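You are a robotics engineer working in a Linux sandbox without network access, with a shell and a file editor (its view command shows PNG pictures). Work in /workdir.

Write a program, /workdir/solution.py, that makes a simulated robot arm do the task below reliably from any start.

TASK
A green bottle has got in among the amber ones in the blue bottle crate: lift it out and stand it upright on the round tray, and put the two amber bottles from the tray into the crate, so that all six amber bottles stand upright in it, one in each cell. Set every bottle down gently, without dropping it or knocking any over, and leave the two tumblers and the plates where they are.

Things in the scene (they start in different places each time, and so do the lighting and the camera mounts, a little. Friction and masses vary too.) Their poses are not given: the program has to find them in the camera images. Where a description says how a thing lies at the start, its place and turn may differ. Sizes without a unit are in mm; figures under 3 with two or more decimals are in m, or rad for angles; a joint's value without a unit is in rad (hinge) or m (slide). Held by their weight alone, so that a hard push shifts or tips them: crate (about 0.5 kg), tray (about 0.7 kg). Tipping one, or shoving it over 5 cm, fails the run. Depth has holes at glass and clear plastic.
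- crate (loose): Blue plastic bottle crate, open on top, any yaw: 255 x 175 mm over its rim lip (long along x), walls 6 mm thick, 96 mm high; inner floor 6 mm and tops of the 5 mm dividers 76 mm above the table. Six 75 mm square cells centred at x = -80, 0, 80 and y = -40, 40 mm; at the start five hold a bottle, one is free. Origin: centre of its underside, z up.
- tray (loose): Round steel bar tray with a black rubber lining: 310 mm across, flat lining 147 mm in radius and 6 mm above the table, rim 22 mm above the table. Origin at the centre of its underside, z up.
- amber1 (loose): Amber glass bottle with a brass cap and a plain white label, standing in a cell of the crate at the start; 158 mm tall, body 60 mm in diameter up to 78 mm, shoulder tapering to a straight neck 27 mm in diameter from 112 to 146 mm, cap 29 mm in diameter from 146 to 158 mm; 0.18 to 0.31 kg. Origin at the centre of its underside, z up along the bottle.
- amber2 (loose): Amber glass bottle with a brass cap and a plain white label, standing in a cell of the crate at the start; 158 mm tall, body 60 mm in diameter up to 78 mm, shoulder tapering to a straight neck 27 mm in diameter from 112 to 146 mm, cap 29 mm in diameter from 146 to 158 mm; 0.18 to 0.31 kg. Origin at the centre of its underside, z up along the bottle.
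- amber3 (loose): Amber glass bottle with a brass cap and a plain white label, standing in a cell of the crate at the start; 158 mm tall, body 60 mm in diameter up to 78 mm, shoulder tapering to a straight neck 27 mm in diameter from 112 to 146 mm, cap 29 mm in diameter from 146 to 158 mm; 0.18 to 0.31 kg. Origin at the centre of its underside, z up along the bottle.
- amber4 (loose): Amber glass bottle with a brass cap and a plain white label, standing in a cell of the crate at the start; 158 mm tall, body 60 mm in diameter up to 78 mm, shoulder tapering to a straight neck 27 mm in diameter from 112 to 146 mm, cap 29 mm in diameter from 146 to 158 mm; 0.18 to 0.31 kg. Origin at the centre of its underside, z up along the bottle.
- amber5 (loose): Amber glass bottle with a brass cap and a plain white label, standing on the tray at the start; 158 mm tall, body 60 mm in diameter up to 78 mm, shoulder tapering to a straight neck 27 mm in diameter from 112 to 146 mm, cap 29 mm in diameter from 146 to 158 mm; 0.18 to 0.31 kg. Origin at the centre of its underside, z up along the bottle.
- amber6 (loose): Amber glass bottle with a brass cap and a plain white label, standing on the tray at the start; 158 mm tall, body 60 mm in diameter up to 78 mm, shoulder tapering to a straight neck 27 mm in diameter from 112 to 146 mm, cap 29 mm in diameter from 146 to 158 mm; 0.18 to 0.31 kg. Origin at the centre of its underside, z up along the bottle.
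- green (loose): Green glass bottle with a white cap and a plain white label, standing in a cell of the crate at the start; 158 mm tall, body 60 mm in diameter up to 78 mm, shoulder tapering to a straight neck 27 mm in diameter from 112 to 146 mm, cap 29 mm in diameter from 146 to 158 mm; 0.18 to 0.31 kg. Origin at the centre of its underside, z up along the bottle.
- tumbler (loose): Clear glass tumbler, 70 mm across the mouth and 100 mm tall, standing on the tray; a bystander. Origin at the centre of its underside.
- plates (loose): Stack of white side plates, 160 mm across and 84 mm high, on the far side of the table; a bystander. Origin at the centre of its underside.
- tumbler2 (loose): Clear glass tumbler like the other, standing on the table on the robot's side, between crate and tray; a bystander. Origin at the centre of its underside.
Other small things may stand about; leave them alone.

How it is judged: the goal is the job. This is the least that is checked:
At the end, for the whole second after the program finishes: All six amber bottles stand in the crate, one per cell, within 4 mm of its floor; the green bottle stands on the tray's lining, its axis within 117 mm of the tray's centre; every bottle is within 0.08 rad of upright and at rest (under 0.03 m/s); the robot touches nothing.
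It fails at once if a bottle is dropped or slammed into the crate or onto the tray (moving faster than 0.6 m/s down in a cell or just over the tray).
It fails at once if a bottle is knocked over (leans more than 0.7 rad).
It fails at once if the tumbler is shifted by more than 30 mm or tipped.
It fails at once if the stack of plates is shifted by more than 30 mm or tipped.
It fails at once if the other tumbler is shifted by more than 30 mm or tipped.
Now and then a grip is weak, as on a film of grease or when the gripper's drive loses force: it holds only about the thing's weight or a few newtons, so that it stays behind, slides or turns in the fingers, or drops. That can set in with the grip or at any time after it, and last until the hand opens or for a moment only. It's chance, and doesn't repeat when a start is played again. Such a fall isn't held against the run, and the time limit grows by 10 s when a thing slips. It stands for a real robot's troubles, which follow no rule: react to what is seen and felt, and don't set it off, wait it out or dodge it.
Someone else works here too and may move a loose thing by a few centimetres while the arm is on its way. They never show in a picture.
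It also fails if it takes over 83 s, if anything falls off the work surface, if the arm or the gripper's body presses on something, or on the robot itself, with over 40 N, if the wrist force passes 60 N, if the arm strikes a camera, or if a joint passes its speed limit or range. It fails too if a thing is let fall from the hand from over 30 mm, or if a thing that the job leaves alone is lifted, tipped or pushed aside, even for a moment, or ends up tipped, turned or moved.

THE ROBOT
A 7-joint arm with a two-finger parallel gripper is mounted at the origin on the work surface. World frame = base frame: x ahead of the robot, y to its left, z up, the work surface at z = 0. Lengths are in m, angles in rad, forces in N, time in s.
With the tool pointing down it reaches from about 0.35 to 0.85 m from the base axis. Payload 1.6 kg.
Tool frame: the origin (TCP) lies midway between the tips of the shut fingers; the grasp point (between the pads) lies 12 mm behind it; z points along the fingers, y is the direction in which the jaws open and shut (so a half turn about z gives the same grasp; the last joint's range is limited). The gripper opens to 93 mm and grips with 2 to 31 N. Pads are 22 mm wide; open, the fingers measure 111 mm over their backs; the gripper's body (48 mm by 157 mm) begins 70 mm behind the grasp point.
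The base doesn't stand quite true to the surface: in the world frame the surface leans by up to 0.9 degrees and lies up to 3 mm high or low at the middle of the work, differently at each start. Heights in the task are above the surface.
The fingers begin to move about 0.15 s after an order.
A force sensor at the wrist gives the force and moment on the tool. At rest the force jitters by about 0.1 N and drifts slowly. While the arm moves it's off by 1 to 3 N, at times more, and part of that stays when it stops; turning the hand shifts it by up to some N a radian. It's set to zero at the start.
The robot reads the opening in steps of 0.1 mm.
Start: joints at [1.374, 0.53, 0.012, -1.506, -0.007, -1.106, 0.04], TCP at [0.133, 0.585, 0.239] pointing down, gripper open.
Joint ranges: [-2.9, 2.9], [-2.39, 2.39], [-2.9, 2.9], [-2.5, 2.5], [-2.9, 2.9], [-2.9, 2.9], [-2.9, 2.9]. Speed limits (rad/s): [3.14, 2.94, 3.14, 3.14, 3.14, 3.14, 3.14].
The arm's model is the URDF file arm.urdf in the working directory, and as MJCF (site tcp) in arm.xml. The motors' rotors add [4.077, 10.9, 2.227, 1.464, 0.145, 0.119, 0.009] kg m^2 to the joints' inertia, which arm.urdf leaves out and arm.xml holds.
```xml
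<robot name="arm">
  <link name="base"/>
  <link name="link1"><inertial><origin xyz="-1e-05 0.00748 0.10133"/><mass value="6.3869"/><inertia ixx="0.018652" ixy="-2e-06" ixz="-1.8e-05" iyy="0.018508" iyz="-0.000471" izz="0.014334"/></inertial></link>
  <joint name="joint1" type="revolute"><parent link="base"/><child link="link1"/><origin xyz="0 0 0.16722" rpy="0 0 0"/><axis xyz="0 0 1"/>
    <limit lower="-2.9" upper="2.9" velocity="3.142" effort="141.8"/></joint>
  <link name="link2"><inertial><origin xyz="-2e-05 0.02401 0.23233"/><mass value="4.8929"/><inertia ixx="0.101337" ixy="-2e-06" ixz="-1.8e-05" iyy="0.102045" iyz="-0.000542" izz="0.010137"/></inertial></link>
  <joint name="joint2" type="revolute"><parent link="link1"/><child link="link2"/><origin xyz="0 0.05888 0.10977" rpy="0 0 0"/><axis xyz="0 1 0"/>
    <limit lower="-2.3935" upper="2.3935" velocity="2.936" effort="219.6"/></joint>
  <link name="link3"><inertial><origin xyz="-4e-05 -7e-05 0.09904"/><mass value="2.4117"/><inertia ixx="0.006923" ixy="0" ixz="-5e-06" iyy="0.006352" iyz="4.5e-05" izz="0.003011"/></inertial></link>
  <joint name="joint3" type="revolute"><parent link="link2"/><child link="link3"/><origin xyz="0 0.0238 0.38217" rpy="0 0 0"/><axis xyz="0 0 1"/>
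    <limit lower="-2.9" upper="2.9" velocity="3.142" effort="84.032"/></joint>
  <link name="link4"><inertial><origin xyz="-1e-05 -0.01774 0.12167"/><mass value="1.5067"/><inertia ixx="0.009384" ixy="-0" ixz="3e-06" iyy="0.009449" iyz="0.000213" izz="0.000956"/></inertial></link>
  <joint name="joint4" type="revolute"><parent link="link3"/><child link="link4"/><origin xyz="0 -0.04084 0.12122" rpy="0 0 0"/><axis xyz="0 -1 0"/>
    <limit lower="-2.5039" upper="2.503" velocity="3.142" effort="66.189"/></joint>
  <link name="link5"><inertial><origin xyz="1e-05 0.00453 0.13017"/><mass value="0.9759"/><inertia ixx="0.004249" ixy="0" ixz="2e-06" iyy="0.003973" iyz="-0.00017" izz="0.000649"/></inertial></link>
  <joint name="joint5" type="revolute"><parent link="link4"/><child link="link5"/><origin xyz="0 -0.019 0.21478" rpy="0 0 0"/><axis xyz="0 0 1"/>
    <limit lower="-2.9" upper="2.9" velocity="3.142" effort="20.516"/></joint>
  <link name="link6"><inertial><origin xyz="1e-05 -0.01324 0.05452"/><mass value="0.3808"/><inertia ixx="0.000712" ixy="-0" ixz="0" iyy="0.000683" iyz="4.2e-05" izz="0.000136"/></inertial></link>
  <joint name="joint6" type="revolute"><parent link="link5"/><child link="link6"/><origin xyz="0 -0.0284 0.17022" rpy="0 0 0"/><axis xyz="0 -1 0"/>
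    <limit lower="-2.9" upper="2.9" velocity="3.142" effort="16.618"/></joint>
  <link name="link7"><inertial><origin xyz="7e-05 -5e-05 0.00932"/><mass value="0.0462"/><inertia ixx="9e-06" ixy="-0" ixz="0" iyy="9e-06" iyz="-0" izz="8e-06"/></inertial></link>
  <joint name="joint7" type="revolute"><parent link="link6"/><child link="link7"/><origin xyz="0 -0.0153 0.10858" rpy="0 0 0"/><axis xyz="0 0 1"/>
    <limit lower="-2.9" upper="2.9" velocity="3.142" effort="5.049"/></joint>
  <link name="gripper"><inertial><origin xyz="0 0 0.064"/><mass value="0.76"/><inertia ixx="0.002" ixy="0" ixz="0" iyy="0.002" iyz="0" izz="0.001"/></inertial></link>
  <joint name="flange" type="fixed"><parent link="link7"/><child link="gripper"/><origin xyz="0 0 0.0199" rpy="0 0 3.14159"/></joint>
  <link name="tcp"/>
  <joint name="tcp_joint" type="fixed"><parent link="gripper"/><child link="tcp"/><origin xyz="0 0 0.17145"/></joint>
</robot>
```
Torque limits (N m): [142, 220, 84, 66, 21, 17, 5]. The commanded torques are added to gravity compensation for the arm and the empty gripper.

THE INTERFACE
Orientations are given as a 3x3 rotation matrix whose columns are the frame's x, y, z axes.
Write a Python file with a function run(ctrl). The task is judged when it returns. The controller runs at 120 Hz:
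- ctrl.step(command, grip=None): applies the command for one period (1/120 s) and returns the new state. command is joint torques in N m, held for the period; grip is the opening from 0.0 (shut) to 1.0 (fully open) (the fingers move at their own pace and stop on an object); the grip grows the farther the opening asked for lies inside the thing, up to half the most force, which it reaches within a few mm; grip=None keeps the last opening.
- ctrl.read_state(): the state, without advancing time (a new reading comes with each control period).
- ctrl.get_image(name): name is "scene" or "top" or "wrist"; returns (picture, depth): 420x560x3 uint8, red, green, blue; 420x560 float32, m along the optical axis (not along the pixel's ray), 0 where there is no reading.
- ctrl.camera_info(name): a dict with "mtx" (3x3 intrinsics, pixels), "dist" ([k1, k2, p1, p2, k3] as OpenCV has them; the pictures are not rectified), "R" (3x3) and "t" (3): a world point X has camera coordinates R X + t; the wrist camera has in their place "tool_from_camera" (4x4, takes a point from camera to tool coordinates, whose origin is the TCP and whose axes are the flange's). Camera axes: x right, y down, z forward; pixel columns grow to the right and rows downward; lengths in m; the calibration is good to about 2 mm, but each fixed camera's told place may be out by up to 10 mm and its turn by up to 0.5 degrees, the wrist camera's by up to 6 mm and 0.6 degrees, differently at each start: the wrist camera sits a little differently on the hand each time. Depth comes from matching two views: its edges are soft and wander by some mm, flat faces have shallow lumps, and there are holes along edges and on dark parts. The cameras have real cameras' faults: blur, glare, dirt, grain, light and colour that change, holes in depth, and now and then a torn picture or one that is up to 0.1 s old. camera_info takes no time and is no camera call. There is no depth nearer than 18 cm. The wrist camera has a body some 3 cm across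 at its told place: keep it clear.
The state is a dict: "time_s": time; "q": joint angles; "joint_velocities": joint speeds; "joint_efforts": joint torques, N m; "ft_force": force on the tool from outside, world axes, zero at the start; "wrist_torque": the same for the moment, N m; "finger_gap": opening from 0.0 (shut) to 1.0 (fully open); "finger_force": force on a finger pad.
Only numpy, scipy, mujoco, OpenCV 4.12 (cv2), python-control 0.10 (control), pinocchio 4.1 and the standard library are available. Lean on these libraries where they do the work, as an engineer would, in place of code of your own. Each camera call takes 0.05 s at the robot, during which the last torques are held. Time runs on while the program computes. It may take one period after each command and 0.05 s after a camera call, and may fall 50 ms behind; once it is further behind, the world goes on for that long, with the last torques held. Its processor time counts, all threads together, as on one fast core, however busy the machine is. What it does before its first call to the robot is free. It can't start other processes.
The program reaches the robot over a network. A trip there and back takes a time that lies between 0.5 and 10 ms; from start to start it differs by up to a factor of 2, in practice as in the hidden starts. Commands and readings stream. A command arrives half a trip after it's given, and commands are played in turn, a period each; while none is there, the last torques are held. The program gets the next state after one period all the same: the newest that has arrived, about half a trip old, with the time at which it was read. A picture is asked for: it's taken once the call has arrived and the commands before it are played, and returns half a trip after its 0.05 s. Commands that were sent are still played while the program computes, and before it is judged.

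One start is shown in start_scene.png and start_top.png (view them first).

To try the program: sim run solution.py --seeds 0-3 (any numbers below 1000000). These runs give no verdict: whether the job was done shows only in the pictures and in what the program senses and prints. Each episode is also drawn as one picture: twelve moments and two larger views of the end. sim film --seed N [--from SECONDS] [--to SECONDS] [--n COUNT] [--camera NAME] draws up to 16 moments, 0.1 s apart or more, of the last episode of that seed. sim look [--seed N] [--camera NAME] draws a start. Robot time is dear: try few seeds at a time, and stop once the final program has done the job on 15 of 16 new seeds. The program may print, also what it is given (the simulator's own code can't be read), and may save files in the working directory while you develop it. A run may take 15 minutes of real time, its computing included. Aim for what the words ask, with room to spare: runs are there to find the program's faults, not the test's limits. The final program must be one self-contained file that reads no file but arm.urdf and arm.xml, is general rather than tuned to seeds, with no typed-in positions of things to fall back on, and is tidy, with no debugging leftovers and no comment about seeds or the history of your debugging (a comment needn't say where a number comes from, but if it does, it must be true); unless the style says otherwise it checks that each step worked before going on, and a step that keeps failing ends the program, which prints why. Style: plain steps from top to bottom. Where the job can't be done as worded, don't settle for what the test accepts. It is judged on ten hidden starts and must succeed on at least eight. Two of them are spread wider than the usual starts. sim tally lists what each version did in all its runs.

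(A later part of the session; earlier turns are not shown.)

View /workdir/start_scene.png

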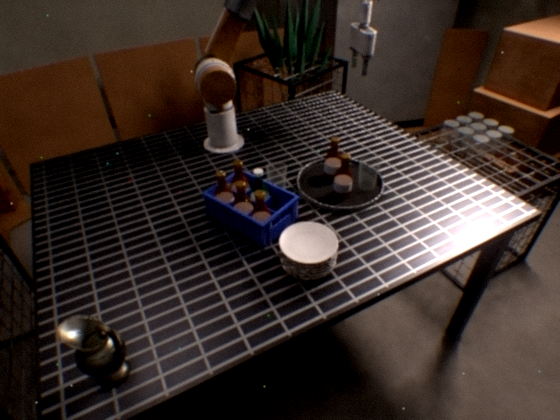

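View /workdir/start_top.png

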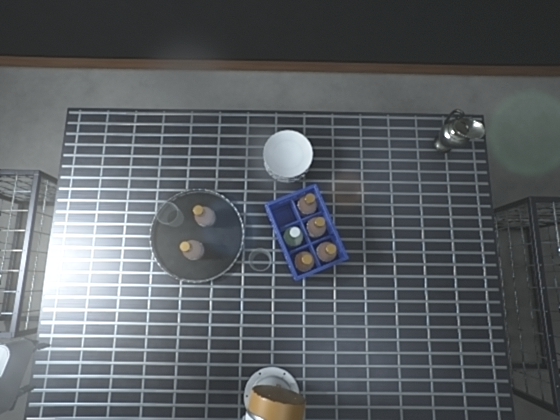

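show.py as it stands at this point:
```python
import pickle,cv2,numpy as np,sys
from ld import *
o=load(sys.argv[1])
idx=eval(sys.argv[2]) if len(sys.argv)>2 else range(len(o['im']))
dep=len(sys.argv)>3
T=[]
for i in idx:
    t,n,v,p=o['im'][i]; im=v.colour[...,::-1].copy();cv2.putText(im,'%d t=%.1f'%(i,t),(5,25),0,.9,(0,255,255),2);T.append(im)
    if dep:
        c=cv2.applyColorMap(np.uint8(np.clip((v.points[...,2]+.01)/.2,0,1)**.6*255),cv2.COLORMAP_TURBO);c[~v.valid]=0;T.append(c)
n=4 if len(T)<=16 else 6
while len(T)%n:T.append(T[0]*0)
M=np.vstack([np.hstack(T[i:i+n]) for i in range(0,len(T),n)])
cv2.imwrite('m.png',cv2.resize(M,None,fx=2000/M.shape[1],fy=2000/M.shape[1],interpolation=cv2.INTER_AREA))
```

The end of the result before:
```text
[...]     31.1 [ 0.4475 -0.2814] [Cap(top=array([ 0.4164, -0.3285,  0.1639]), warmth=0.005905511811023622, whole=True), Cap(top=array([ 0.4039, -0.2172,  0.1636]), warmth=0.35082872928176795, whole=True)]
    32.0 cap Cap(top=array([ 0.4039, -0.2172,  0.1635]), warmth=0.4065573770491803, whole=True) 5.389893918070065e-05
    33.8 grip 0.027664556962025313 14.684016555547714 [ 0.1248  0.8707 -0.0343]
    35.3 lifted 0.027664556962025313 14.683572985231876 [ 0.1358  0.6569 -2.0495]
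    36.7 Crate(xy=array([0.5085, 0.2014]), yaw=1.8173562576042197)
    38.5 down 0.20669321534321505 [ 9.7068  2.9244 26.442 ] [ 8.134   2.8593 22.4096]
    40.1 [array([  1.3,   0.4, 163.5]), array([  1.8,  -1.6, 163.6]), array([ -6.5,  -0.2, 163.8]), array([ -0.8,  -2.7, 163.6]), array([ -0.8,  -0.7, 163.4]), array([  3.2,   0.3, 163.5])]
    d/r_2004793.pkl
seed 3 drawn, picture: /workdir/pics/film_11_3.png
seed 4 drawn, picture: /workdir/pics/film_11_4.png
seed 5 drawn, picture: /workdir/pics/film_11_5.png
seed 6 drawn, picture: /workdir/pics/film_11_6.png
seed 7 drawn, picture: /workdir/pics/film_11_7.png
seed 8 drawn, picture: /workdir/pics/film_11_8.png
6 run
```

```bash
cd /workdir; python show.py d/r_2004793.pkl "[7,8,9,10,11,14,15,16,17,18,19,20,21,22,23,24]"; cat > lg.py <<'E'
import pickle,sys,numpy as np
exec(open('base.py').read())
np.set_printoptions(precision=2,suppress=True,linewidth=200)
L=pickle.load(open(sys.argv[1],'rb'))['log'];m=mujoco.MjModel.from_xml_path('arm.xml');d=mujoco.MjData(m)
a,b,n=float(sys.argv[2]),float(sys.argv[3]),int(sys.argv[4])
for r in L[(L[:,0]>a)&(L[:,0]<b)][::n]:
    d.qpos[:]=r[1:8];mujoco.mj_kinematics(m,d);print('%.2f'%r[0],(d.site_xpos[0]*1e3).round(1),r[8:11],r[11:14]*100,r[14:17])
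E
python lg.py d/r_2004793.pkl 11.7 18.6 10; echo; python lg.py d/r_2004793.pkl 33 38.8 10
```

View /workdir/m.png

```text
11.71 [ 389.6 -332.9  128.5] [-0.32  0.72 -0.58] [-0.2   0.34 -0.93] [58.04  0.    0.62]
11.79 [ 389.7 -332.9  126.4] [0.09 0.58 0.06] [ 0.23 -0.07 -0.41] [58.04  0.    0.62]
11.88 [ 389.7 -332.9  126.4] [0.19 0.76 0.32] [-0.69 -0.85 -0.13] [58.04  0.    0.  ]
11.96 [ 389.7 -332.9  126.4] [0.13 0.7  0.11] [ 0.04 -0.48 -0.51] [58.04  0.    0.  ]
12.04 [ 389.7 -332.9  126.4] [ 0.09  0.7  -0.03] [-0.15 -0.63 -0.71] [51.56  0.    0.  ]
12.12 [ 389.7 -332.9  126.4] [-0.15  0.62  0.08] [ 0.04 -0.1  -0.27] [30.37  0.    0.  ]
12.21 [ 389.7 -332.9  126.4] [0.27 0.92 0.23] [ 3.81 -3.33  0.03] [27.66 15.5   0.  ]
12.29 [ 389.7 -332.9  126.4] [0.32 0.79 0.13] [ 4.08 -3.83 -0.16] [27.66 15.5   0.  ]
12.38 [ 389.7 -332.9  126.4] [0.34 0.85 0.26] [ 4.07 -2.87 -0.13] [27.78  6.86  0.  ]
12.52 [ 389.7 -332.9  126.4] [0.18 0.86 0.26] [ 4.52 -3.17 -0.53] [27.9   5.81  0.  ]
12.60 [ 389.6 -332.9  127.7] [ 0.06  0.59 -1.53] [ 3.06 -2.87 -0.6 ] [27.9  5.8  0. ]
12.68 [ 389.5 -332.9  133.3] [-0.78  1.45 -4.48] [ 2.68  1.6  -0.77] [27.9   6.95  0.  ]
12.77 [ 389.3 -332.9  143.8] [-0.06  2.08 -2.73] [-0.13 -0.24 -0.75] [27.9   5.88  0.  ]
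12.85 [ 389.3 -333.1  159.6] [ 1.09 -0.75 -2.86] [ 0.03 -0.28 -0.88] [27.9  5.8  0. ]
12.93 [ 389.3 -333.3  179.9] [ 2.36  1.39 -4.07] [-1.1   0.25 -1.21] [27.9   5.79  0.  ]
13.02 [ 389.4 -333.3  203.3] [ 1.64 -1.74 -4.1 ] [-0.61 -0.6  -0.65] [27.9  5.8  0. ]
13.10 [ 389.6 -333.2  228.2] [ 0.34  1.6  -3.55] [ 0.06 -0.45 -1.48] [27.9  5.8  0. ]
13.18 [ 389.8 -333.2  252.8] [-0.6  -0.45 -3.38] [-0.46 -0.04 -0.39] [27.9   5.79  0.  ]
13.27 [ 390.  -333.3  275.3] [ 0.54  1.87 -2.18] [-0.5  -0.43 -0.65] [27.9   5.79  0.  ]
13.35 [ 390.1 -333.2  294.2] [-0.12  0.99 -3.02] [-0.07 -0.55 -0.47] [27.9   5.79  0.  ]
13.43 [ 390.3 -333.2  308.3] [-0.47  0.71 -1.53] [-0.09 -0.39 -1.2 ] [27.9  5.8  0. ]
13.52 [ 390.5 -333.1  317.3] [ 1.39 -0.69 -1.98] [0.3  0.67 0.26] [27.9  5.8  0. ]
13.60 [ 390.5 -333.   321.4] [ 0.35  0.9  -2.22] [-0.52 -0.62 -0.81] [27.9  5.8  0. ]
13.68 [ 390.6 -333.   322.1] [-0.01  1.26 -2.8 ] [ 0.82 -0.13 -0.9 ] [27.9   5.81  0.  ]
13.77 [ 390.6 -332.9  322.1] [ 0.02  1.27 -2.44] [ 0.46 -0.54 -0.8 ] [27.9  5.8  0. ]
13.85 [ 390.6 -332.9  322.1] [-0.01  1.24 -2.49] [-0.16 -1.26 -1.17] [27.9  5.8  0. ]
13.99 [ 390.7 -332.8  322.2] [ 0.07  1.07 -3.02] [-3.19  1.23 -0.79] [27.9   5.79  0.  ]
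14.07 [ 391.  -330.2  322.4] [-1.65  0.52 -2.83] [-8.66  2.43 -0.4 ] [27.9   5.72  0.  ]
14.16 [ 391.7 -322.4  322.4] [-1.28 -0.74 -3.73] [-9.04  0.04 -1.09] [27.9  15.47  0.  ]
14.24 [ 393.2 -307.7  322.4] [ 1.96 -0.87 -2.37] [-15.18   0.13  -1.38] [27.9  15.49  0.  ]
14.32 [ 395.  -284.9  322.4] [ 1.48  0.64 -1.17] [-12.93   3.22  -1.46] [27.9  15.49  0.  ]
14.41 [ 397.8 -254.1  322.3] [ 1.49  0.37 -3.18] [-13.19   0.46  -1.14] [27.9  15.48  0.  ]
14.49 [ 401.2 -216.2  322.2] [ 0.14 -1.55 -3.6 ] [-9.74  2.06 -1.08] [27.9  15.48  0.  ]
14.57 [ 405.1 -172.5  322.1] [-2.27  3.6  -2.78] [-7.36  1.39 -1.25] [27.9  15.48  0.  ]
14.66 [ 409.4 -124.8  322. ] [-1.48  0.24 -3.35] [-4.05  0.34 -0.69] [27.9  15.48  0.  ]
14.74 [413.9 -75.1 321.9] [ 1.17  1.17 -4.03] [-0.1  -0.43 -0.54] [27.9  15.48  0.  ]
14.82 [418.3 -25.8 321.8] [ 0.56  3.5  -4.91] [ 4.55 -0.78 -1.32] [27.9  15.48  0.  ]
14.91 [422.9  21.2 321.7] [-1.68 -0.94 -4.69] [ 8.21  0.2  -0.6 ] [27.9  15.49  0.  ]
14.99 [427.1  63.8 321.6] [-0.87  2.68  0.12] [11.31 -2.19 -0.03] [27.9  15.49  0.  ]
15.07 [430.5 100.3 321.6] [ 0.5   3.4  -2.39] [13.92  0.2  -0.18] [27.9  15.49  0.  ]
15.16 [433.2 129.4 321.5] [ 0.47  2.4  -4.5 ] [14.35 -0.77 -0.97] [27.9  15.49  0.  ]
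15.24 [435.2 150.6 321.5] [-0.09  2.43 -3.91] [14.55 -0.38 -1.02] [27.9  15.49  0.  ]
15.32 [436.4 163.9 321.5] [ 1.08  2.38 -3.74] [12.81 -0.32 -0.3 ] [27.9  15.49  0.  ]
15.41 [437.  170.4 321.5] [ 0.23  2.03 -3.11] [ 9.46  0.15 -1.01] [27.9  15.49  0.  ]
15.49 [437.1 172.  321.5] [ 0.14  0.86 -2.55] [ 3.58 -0.21 -0.74] [27.9  15.49  0.  ]
15.57 [437.1 172.  321.5] [-0.02  0.52 -2.7 ] [-0.89  1.75 -1.27] [27.9  15.49  0.  ]
15.66 [437.1 172.  321.5] [-0.06  0.64 -2.64] [-0.45 -0.18 -1.88] [27.9  15.49  0.  ]
15.81 [437.1 172.  321.5] [ 0.01  0.45 -2.71] [-0.66  0.75 -0.61] [27.9  15.49  0.  ]
15.89 [437.4 175.7 321.4] [ 0.88 -2.75 -2.62] [-20.62   3.01  -1.28] [27.9  15.49  0.  ]
15.97 [439.2 190.1 321.4] [ 0.06 -2.73 -4.61] [-18.47   5.27  -0.64] [27.9  15.49  0.  ]
16.06 [442.8 213.5 321.4] [-0.19 -0.75 -2.59] [-4.57  0.22 -0.95] [27.9  15.49  0.  ]
16.14 [447.1 239.1 321.3] [-0.38  2.43 -3.43] [10.33 -1.8  -1.03] [27.9  15.49  0.  ]
16.23 [450.4 259.1 321.3] [ 0.67  1.44 -2.27] [19.79 -1.64 -1.17] [27.9  15.49  0.  ]
16.31 [452.  268.7 321.3] [-0.07  1.89 -2.96] [18.88 -2.88  0.03] [27.9  15.49  0.  ]
16.39 [452.2 269.6 321.4] [-0.14  0.64 -2.59] [-3.55 -1.38 -1.06] [27.9  15.49  0.  ]
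16.48 [452.1 269.6 321.4] [-0.19  0.8  -2.7 ] [-0.74  1.75 -1.17] [27.9  15.49  0.  ]
16.62 [452.1 269.6 321.4] [-0.22  0.57 -2.7 ] [-1.73  2.15 -1.58] [27.9  15.49  0.  ]
16.71 [452.  269.6 321.3] [ 0.06  1.28 -2.14] [ 1.46 -2.06 -0.86] [27.9  15.49  0.  ]
16.79 [451.5 269.2 319.3] [-0.24  0.97 -1.5 ] [-1.23  0.82 -1.18] [27.9  15.49  0.  ]
16.88 [451.3 269.1 314.2] [ 0.18  0.66 -2.39] [-0.81  2.05 -0.86] [27.9  15.49  0.  ]
16.96 [451.4 269.2 305.5] [ 0.51  2.19 -0.77] [ 0.45 -1.24 -0.84] [27.9  15.49  0.  ]
17.04 [451.4 269.3 293.2] [-0.08  0.76 -0.53] [-0.62  0.68 -1.32] [27.9  15.49  0.  ]
17.12 [451.4 269.3 277.4] [ 0.37  2.32 -1.52] [ 0.38  1.49 -0.42] [27.9  15.49  0.  ]
17.21 [451.3 269.3 259. ] [-0.96  1.01 -0.24] [-0.32 -0.09 -1.39] [27.9  15.49  0.  ]
17.29 [451.2 269.3 238.8] [ 0.68 -0.06 -2.56] [-0.47  0.91 -0.85] [27.9  15.49  0.  ]
17.38 [451.1 269.3 218. ] [ 0.15  2.25 -2.24] [-0.42  0.37 -1.06] [27.9  15.49  0.  ]
17.46 [451.1 269.2 197.7] [-0.43 -1.05 -2.16] [-0.83  1.   -0.64] [27.9  15.49  0.  ]
17.54 [451.1 269.  179. ] [-0.91 -0.89 -2.86] [-0.32 -0.11 -0.58] [27.9  15.49  0.  ]
17.62 [451.1 269.  163. ] [-1.09  0.9  -2.64] [-0.29  0.01 -0.67] [27.9  15.49  0.  ]
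17.71 [451.  269.  150.2] [ 0.78  2.48 -2.58] [-0.24 -0.37 -1.39] [27.9  15.49  0.  ]
17.79 [450.9 269.  141.2] [ 1.    0.9  -2.83] [ 0.    0.39 -0.74] [27.9  15.49  0.  ]
17.88 [450.9 269.1 135.9] [-0.49  1.5  -3.8 ] [-0.02  0.97 -0.76] [27.9  15.49  0.  ]
17.96 [450.9 269.1 133.8] [0.09 0.24 0.83] [ 1.36 -2.6  -1.36] [27.9  15.49  0.  ]
18.04 [451.4 269.3 133.7] [0.31 1.01 0.73] [ 8.08 -2.31 -1.95] [27.9  15.49  0.  ]
18.12 [451.4 269.3 133.7] [0.26 0.79 0.72] [ 7.41 -2.16 -1.38] [27.9  15.49  0.  ]
18.21 [451.4 269.3 133.7] [0.32 0.93 0.63] [ 7.58 -2.45 -1.75] [27.9  15.49  0.  ]
18.29 [451.4 269.3 133.6] [0.92 1.24 4.72] [12.34 -7.63 -1.76] [27.9  15.49  0.  ]
18.38 [451.9 269.4 133.5] [0.8  1.48 4.84] [17.37 -5.01 -1.22] [27.9  15.49  0.62]
18.46 [451.8 269.5 133.5] [0.72 1.32 4.66] [16.55 -6.06 -1.9 ] [27.9  15.49  0.62]
18.54 [451.6 269.3 133.3] [0.59 0.74 0.34] [ 2.57 -3.33 -1.27] [32.73  0.    0.62]

33.01 [ 404.5 -217.   128.3] [-0.12  0.56 -0.23] [-0.36 -0.23 -0.48] [58.04  0.    0.62]
33.09 [ 404.6 -217.   126.2] [ 0.25  1.12 -0.24] [ 0.06 -0.45 -0.6 ] [58.04  0.    0.62]
33.17 [ 404.6 -217.   126.2] [0.11 0.92 0.02] [ 0.2  -0.63 -1.1 ] [58.04  0.    0.  ]
33.26 [ 404.6 -217.   126.2] [ 0.08  0.72 -0.07] [ 0.11 -0.81 -1.03] [58.04  0.    0.  ]
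33.34 [ 404.6 -217.   126.2] [0.06 0.91 0.03] [-0.29  0.52 -0.82] [53.09  0.    0.  ]
33.42 [ 404.6 -217.   126.2] [0.11 1.1  0.12] [ 0.41 -0.34 -0.96] [32.61  0.    0.  ]
33.51 [ 404.6 -217.1  126.2] [0.19 0.86 0.04] [ 0.29 -0.41 -0.73] [27.66 15.5   0.  ]
33.59 [ 404.6 -217.1  126.2] [ 0.07  0.93 -0.03] [ 0.95  0.23 -0.76] [27.66 15.5   0.  ]
33.67 [ 404.6 -217.1  126.2] [0.09 0.94 0.02] [ 0.95 -0.68 -0.95] [27.66 14.73  0.  ]
33.82 [ 404.6 -217.1  126.2] [ 0.03  1.03 -0.08] [ 0.69 -0.51 -0.58] [27.66 14.68  0.  ]
33.90 [ 404.5 -217.   127.2] [ 0.49  1.   -1.91] [ 0.42 -1.33 -1.01] [27.66 14.68  0.  ]
33.98 [ 404.4 -217.   132.3] [ 1.33  0.52 -2.7 ] [-0.22 -3.05 -0.59] [27.66 17.1   0.  ]
34.07 [ 404.3 -217.1  142.4] [-0.37  0.12 -3.12] [-0.12 -1.29 -1.14] [27.66 14.75  0.  ]
34.15 [ 404.3 -217.3  157.7] [ 0.1  -0.59 -1.41] [-0.28 -0.74 -0.53] [27.66 14.68  0.  ]
34.23 [ 404.4 -217.5  177.5] [-0.85  1.02 -2.92] [-0.03 -0.51 -0.4 ] [27.66 14.68  0.  ]
34.32 [ 404.5 -217.5  200.7] [ 1.14  0.43 -1.47] [ 0.2  -0.29 -0.35] [27.66 14.68  0.  ]
34.40 [ 404.7 -217.4  225.5] [ 1.4   0.5  -2.12] [ 0.08 -0.61  0.02] [27.66 14.67  0.  ]
34.48 [ 404.9 -217.3  250.2] [ 0.8   1.2  -0.31] [-0.68 -1.33 -1.26] [27.66 14.67  0.  ]
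34.57 [ 405.1 -217.3  273. ] [ 0.46 -0.2  -1.42] [-0.52  0.02 -0.8 ] [27.66 14.67  0.  ]
34.65 [ 405.3 -217.3  292.3] [-0.05  1.34 -1.22] [-0.3  -0.69 -0.38] [27.66 14.67  0.  ]
34.73 [ 405.4 -217.3  307. ] [-0.99  1.18 -0.44] [ 0.23 -0.33 -0.6 ] [27.66 14.67  0.  ]
34.82 [ 405.5 -217.3  316.4] [-0.37  1.39 -0.63] [-0.86 -0.16 -0.81] [27.66 14.68  0.  ]
34.90 [ 405.5 -217.3  321. ] [-0.64  0.92 -2.15] [-0.96 -0.02 -0.32] [27.66 14.68  0.  ]
34.98 [ 405.5 -217.2  321.9] [ 0.1   0.65 -2.31] [-0.03 -0.5  -1.03] [27.66 14.69  0.  ]
35.07 [ 405.6 -217.1  321.9] [ 0.07  0.56 -1.98] [-0.19  0.01 -0.77] [27.66 14.68  0.  ]
35.15 [ 405.6 -217.   321.9] [ 0.03  0.58 -2.21] [ 0.25 -0.48 -0.52] [27.66 14.68  0.  ]
35.30 [ 405.7 -216.9  321.9] [-0.01  0.22 -1.95] [-4.71  2.18 -0.73] [27.66 14.67  0.  ]
35.38 [ 406.  -213.6  322.2] [-0.5  -0.14 -1.23] [-12.62   0.83  -0.66] [27.66 14.54  0.  ]
35.47 [ 406.7 -202.4  322.2] [ 0.14 -1.28 -2.26] [-16.83   1.49  -1.63] [27.66 14.61  0.  ]
35.55 [ 408.4 -181.3  322.2] [ 0.63 -1.71 -1.42] [-17.39   0.9   -1.08] [27.66 14.65  0.  ]
35.63 [ 410.9 -149.8  322.1] [-0.76 -1.41 -3.57] [-15.14  -0.13  -0.6 ] [27.66 14.68  0.  ]
35.72 [ 414.  -109.3  322. ] [-0.86  0.29 -4.16] [-9.86  0.72 -1.5 ] [27.66 14.69  0.  ]
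35.80 [417.6 -62.6 321.9] [ 4.5   0.19 -1.2 ] [-4.2   0.44 -0.99] [27.66 14.7   0.  ]
35.88 [421.5 -12.9 321.7] [ 3.83 -2.72 -1.98] [ 0.7   3.23 -0.41] [27.66 14.7   0.  ]
35.97 [425.8  36.1 321.6] [ 3.11  0.86 -5.69] [ 7.44  0.42 -0.64] [27.66 14.7   0.  ]
36.05 [429.5  80.8 321.6] [-0.21  0.26 -2.88] [11.92 -1.59  0.21] [27.66 14.67  0.  ]
36.13 [432.7 118.1 321.5] [-1.21 -1.19 -3.73] [15.3  -1.   -0.28] [27.66 14.67  0.  ]
36.22 [435.  145.9 321.5] [-0.41  0.66 -0.29] [16.23 -0.95 -0.11] [27.66 14.66  0.  ]
36.30 [436.4 163.3 321.5] [ 0.32  0.57 -0.59] [15.74 -2.1  -0.39] [27.66 14.66  0.  ]
36.38 [437.1 171.3 321.5] [ 0.46  0.89 -2.2 ] [10.66 -2.12  1.06] [27.66 14.68  0.  ]
36.47 [437.2 172.6 321.5] [-0.41  0.37 -2.41] [ 0.36 -0.11 -0.65] [27.66 14.69  0.  ]
36.55 [437.3 172.6 321.5] [-0.28  0.28 -2.34] [-0.43 -0.58 -0.78] [27.66 14.71  0.  ]
36.63 [437.2 172.6 321.5] [-0.22  0.38 -2.33] [-0.45  0.65 -0.7 ] [27.66 14.7   0.  ]
36.78 [437.5 172.8 321.5] [-0.92 -0.27 -2.32] [-5.06  7.91 -0.3 ] [27.66 14.68  0.  ]
36.87 [444.5 176.8 321.4] [-2.78 -0.45 -1.83] [-6.9   8.85 -0.66] [27.66 14.59  0.  ]
36.95 [458.2 184.9 321.2] [-0.95 -0.35 -1.21] [-1.74  6.96 -0.99] [27.66 16.09  0.  ]
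37.03 [470.1 191.5 321.2] [ 1.97  1.51 -0.97] [ 14.67 -29.6   -1.29] [27.66 16.39  0.  ]
37.12 [472.1 192.6 321.4] [-0.13  0.13 -1.99] [ 0.22 -0.78 -0.19] [27.66 16.22  0.  ]
37.20 [471.7 192.4 321.5] [-0.07  0.19 -1.78] [-0.29 -0.25 -0.39] [27.66 16.19  0.  ]
37.28 [471.7 192.4 321.5] [ 0.06  0.37 -2.24] [ 0.84 -2.52 -0.17] [27.66 16.24  0.  ]
37.42 [471.6 192.4 321.4] [ 0.25  0.67 -2.08] [ 2.16 -5.82 -0.18] [27.66 16.24  0.  ]
37.51 [470.9 192.1 319.5] [-0.57  0.12 -1.15] [-0.5   1.43 -0.22] [27.66 16.2   0.  ]
37.59 [470.7 192.  314.7] [-0.75  1.06 -1.28] [ 0.9  -1.92 -0.69] [27.66 16.21  0.  ]
37.67 [470.9 192.1 306.5] [-0.29  1.94 -0.39] [ 0.63 -1.76 -1.06] [27.66 16.22  0.  ]
37.76 [470.9 192.1 294.5] [ 0.29  0.78 -2.93] [ 0.23 -1.49 -0.43] [27.66 16.21  0.  ]
37.84 [470.9 192.1 279.1] [ 1.44 -1.51 -1.11] [ 0.49 -1.73 -0.6 ] [27.66 16.22  0.  ]
37.92 [470.9 191.9 260.9] [-0.73  0.02 -2.47] [ 0.54 -1.35 -0.4 ] [27.66 16.22  0.  ]
38.01 [470.9 191.8 240.9] [-0.23  2.38 -1.3 ] [ 0.55 -1.17  0.27] [27.66 16.22  0.  ]
38.09 [470.9 191.8 220.1] [-1.09  1.49 -0.83] [ 1.06 -1.17 -1.11] [27.66 16.22  0.  ]
38.17 [481.6 194.  208.1] [13.14  3.31 24.88] [  75.7  -174.94   -1.85] [27.66 15.56  0.  ]
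38.26 [480.8 193.8 208.1] [ 7.99  2.89 22.05] [  51.   -150.19   -1.66] [27.66 15.51  0.  ]
38.34 [480.9 193.9 208.1] [ 8.26  2.98 22.97] [  52.05 -151.75   -1.48] [27.66 15.51  0.  ]
38.42 [480.9 193.9 208. ] [ 9.46  3.02 25.73] [  50.   -169.28   -0.07] [27.66 15.51  0.  ]
38.51 [481.  194.1 207.9] [ 9.51  3.19 26.05] [  52.02 -166.58   -1.85] [27.66 15.52  0.  ]
38.59 [481.1 194.3 207.8] [ 9.92  2.58 27.04] [  40.23 -174.39    1.3 ] [27.66 15.51  0.62]
38.67 [480.7 194.3 207.7] [7.07 2.26 8.21] [ 17.36 -70.14   0.23] [28.02  1.79  0.62]
38.76 [469.9 192.6 203.7] [ 0.35  0.62 -0.04] [ 2.41  0.37 -0.35] [43.91  0.    0.62]
```

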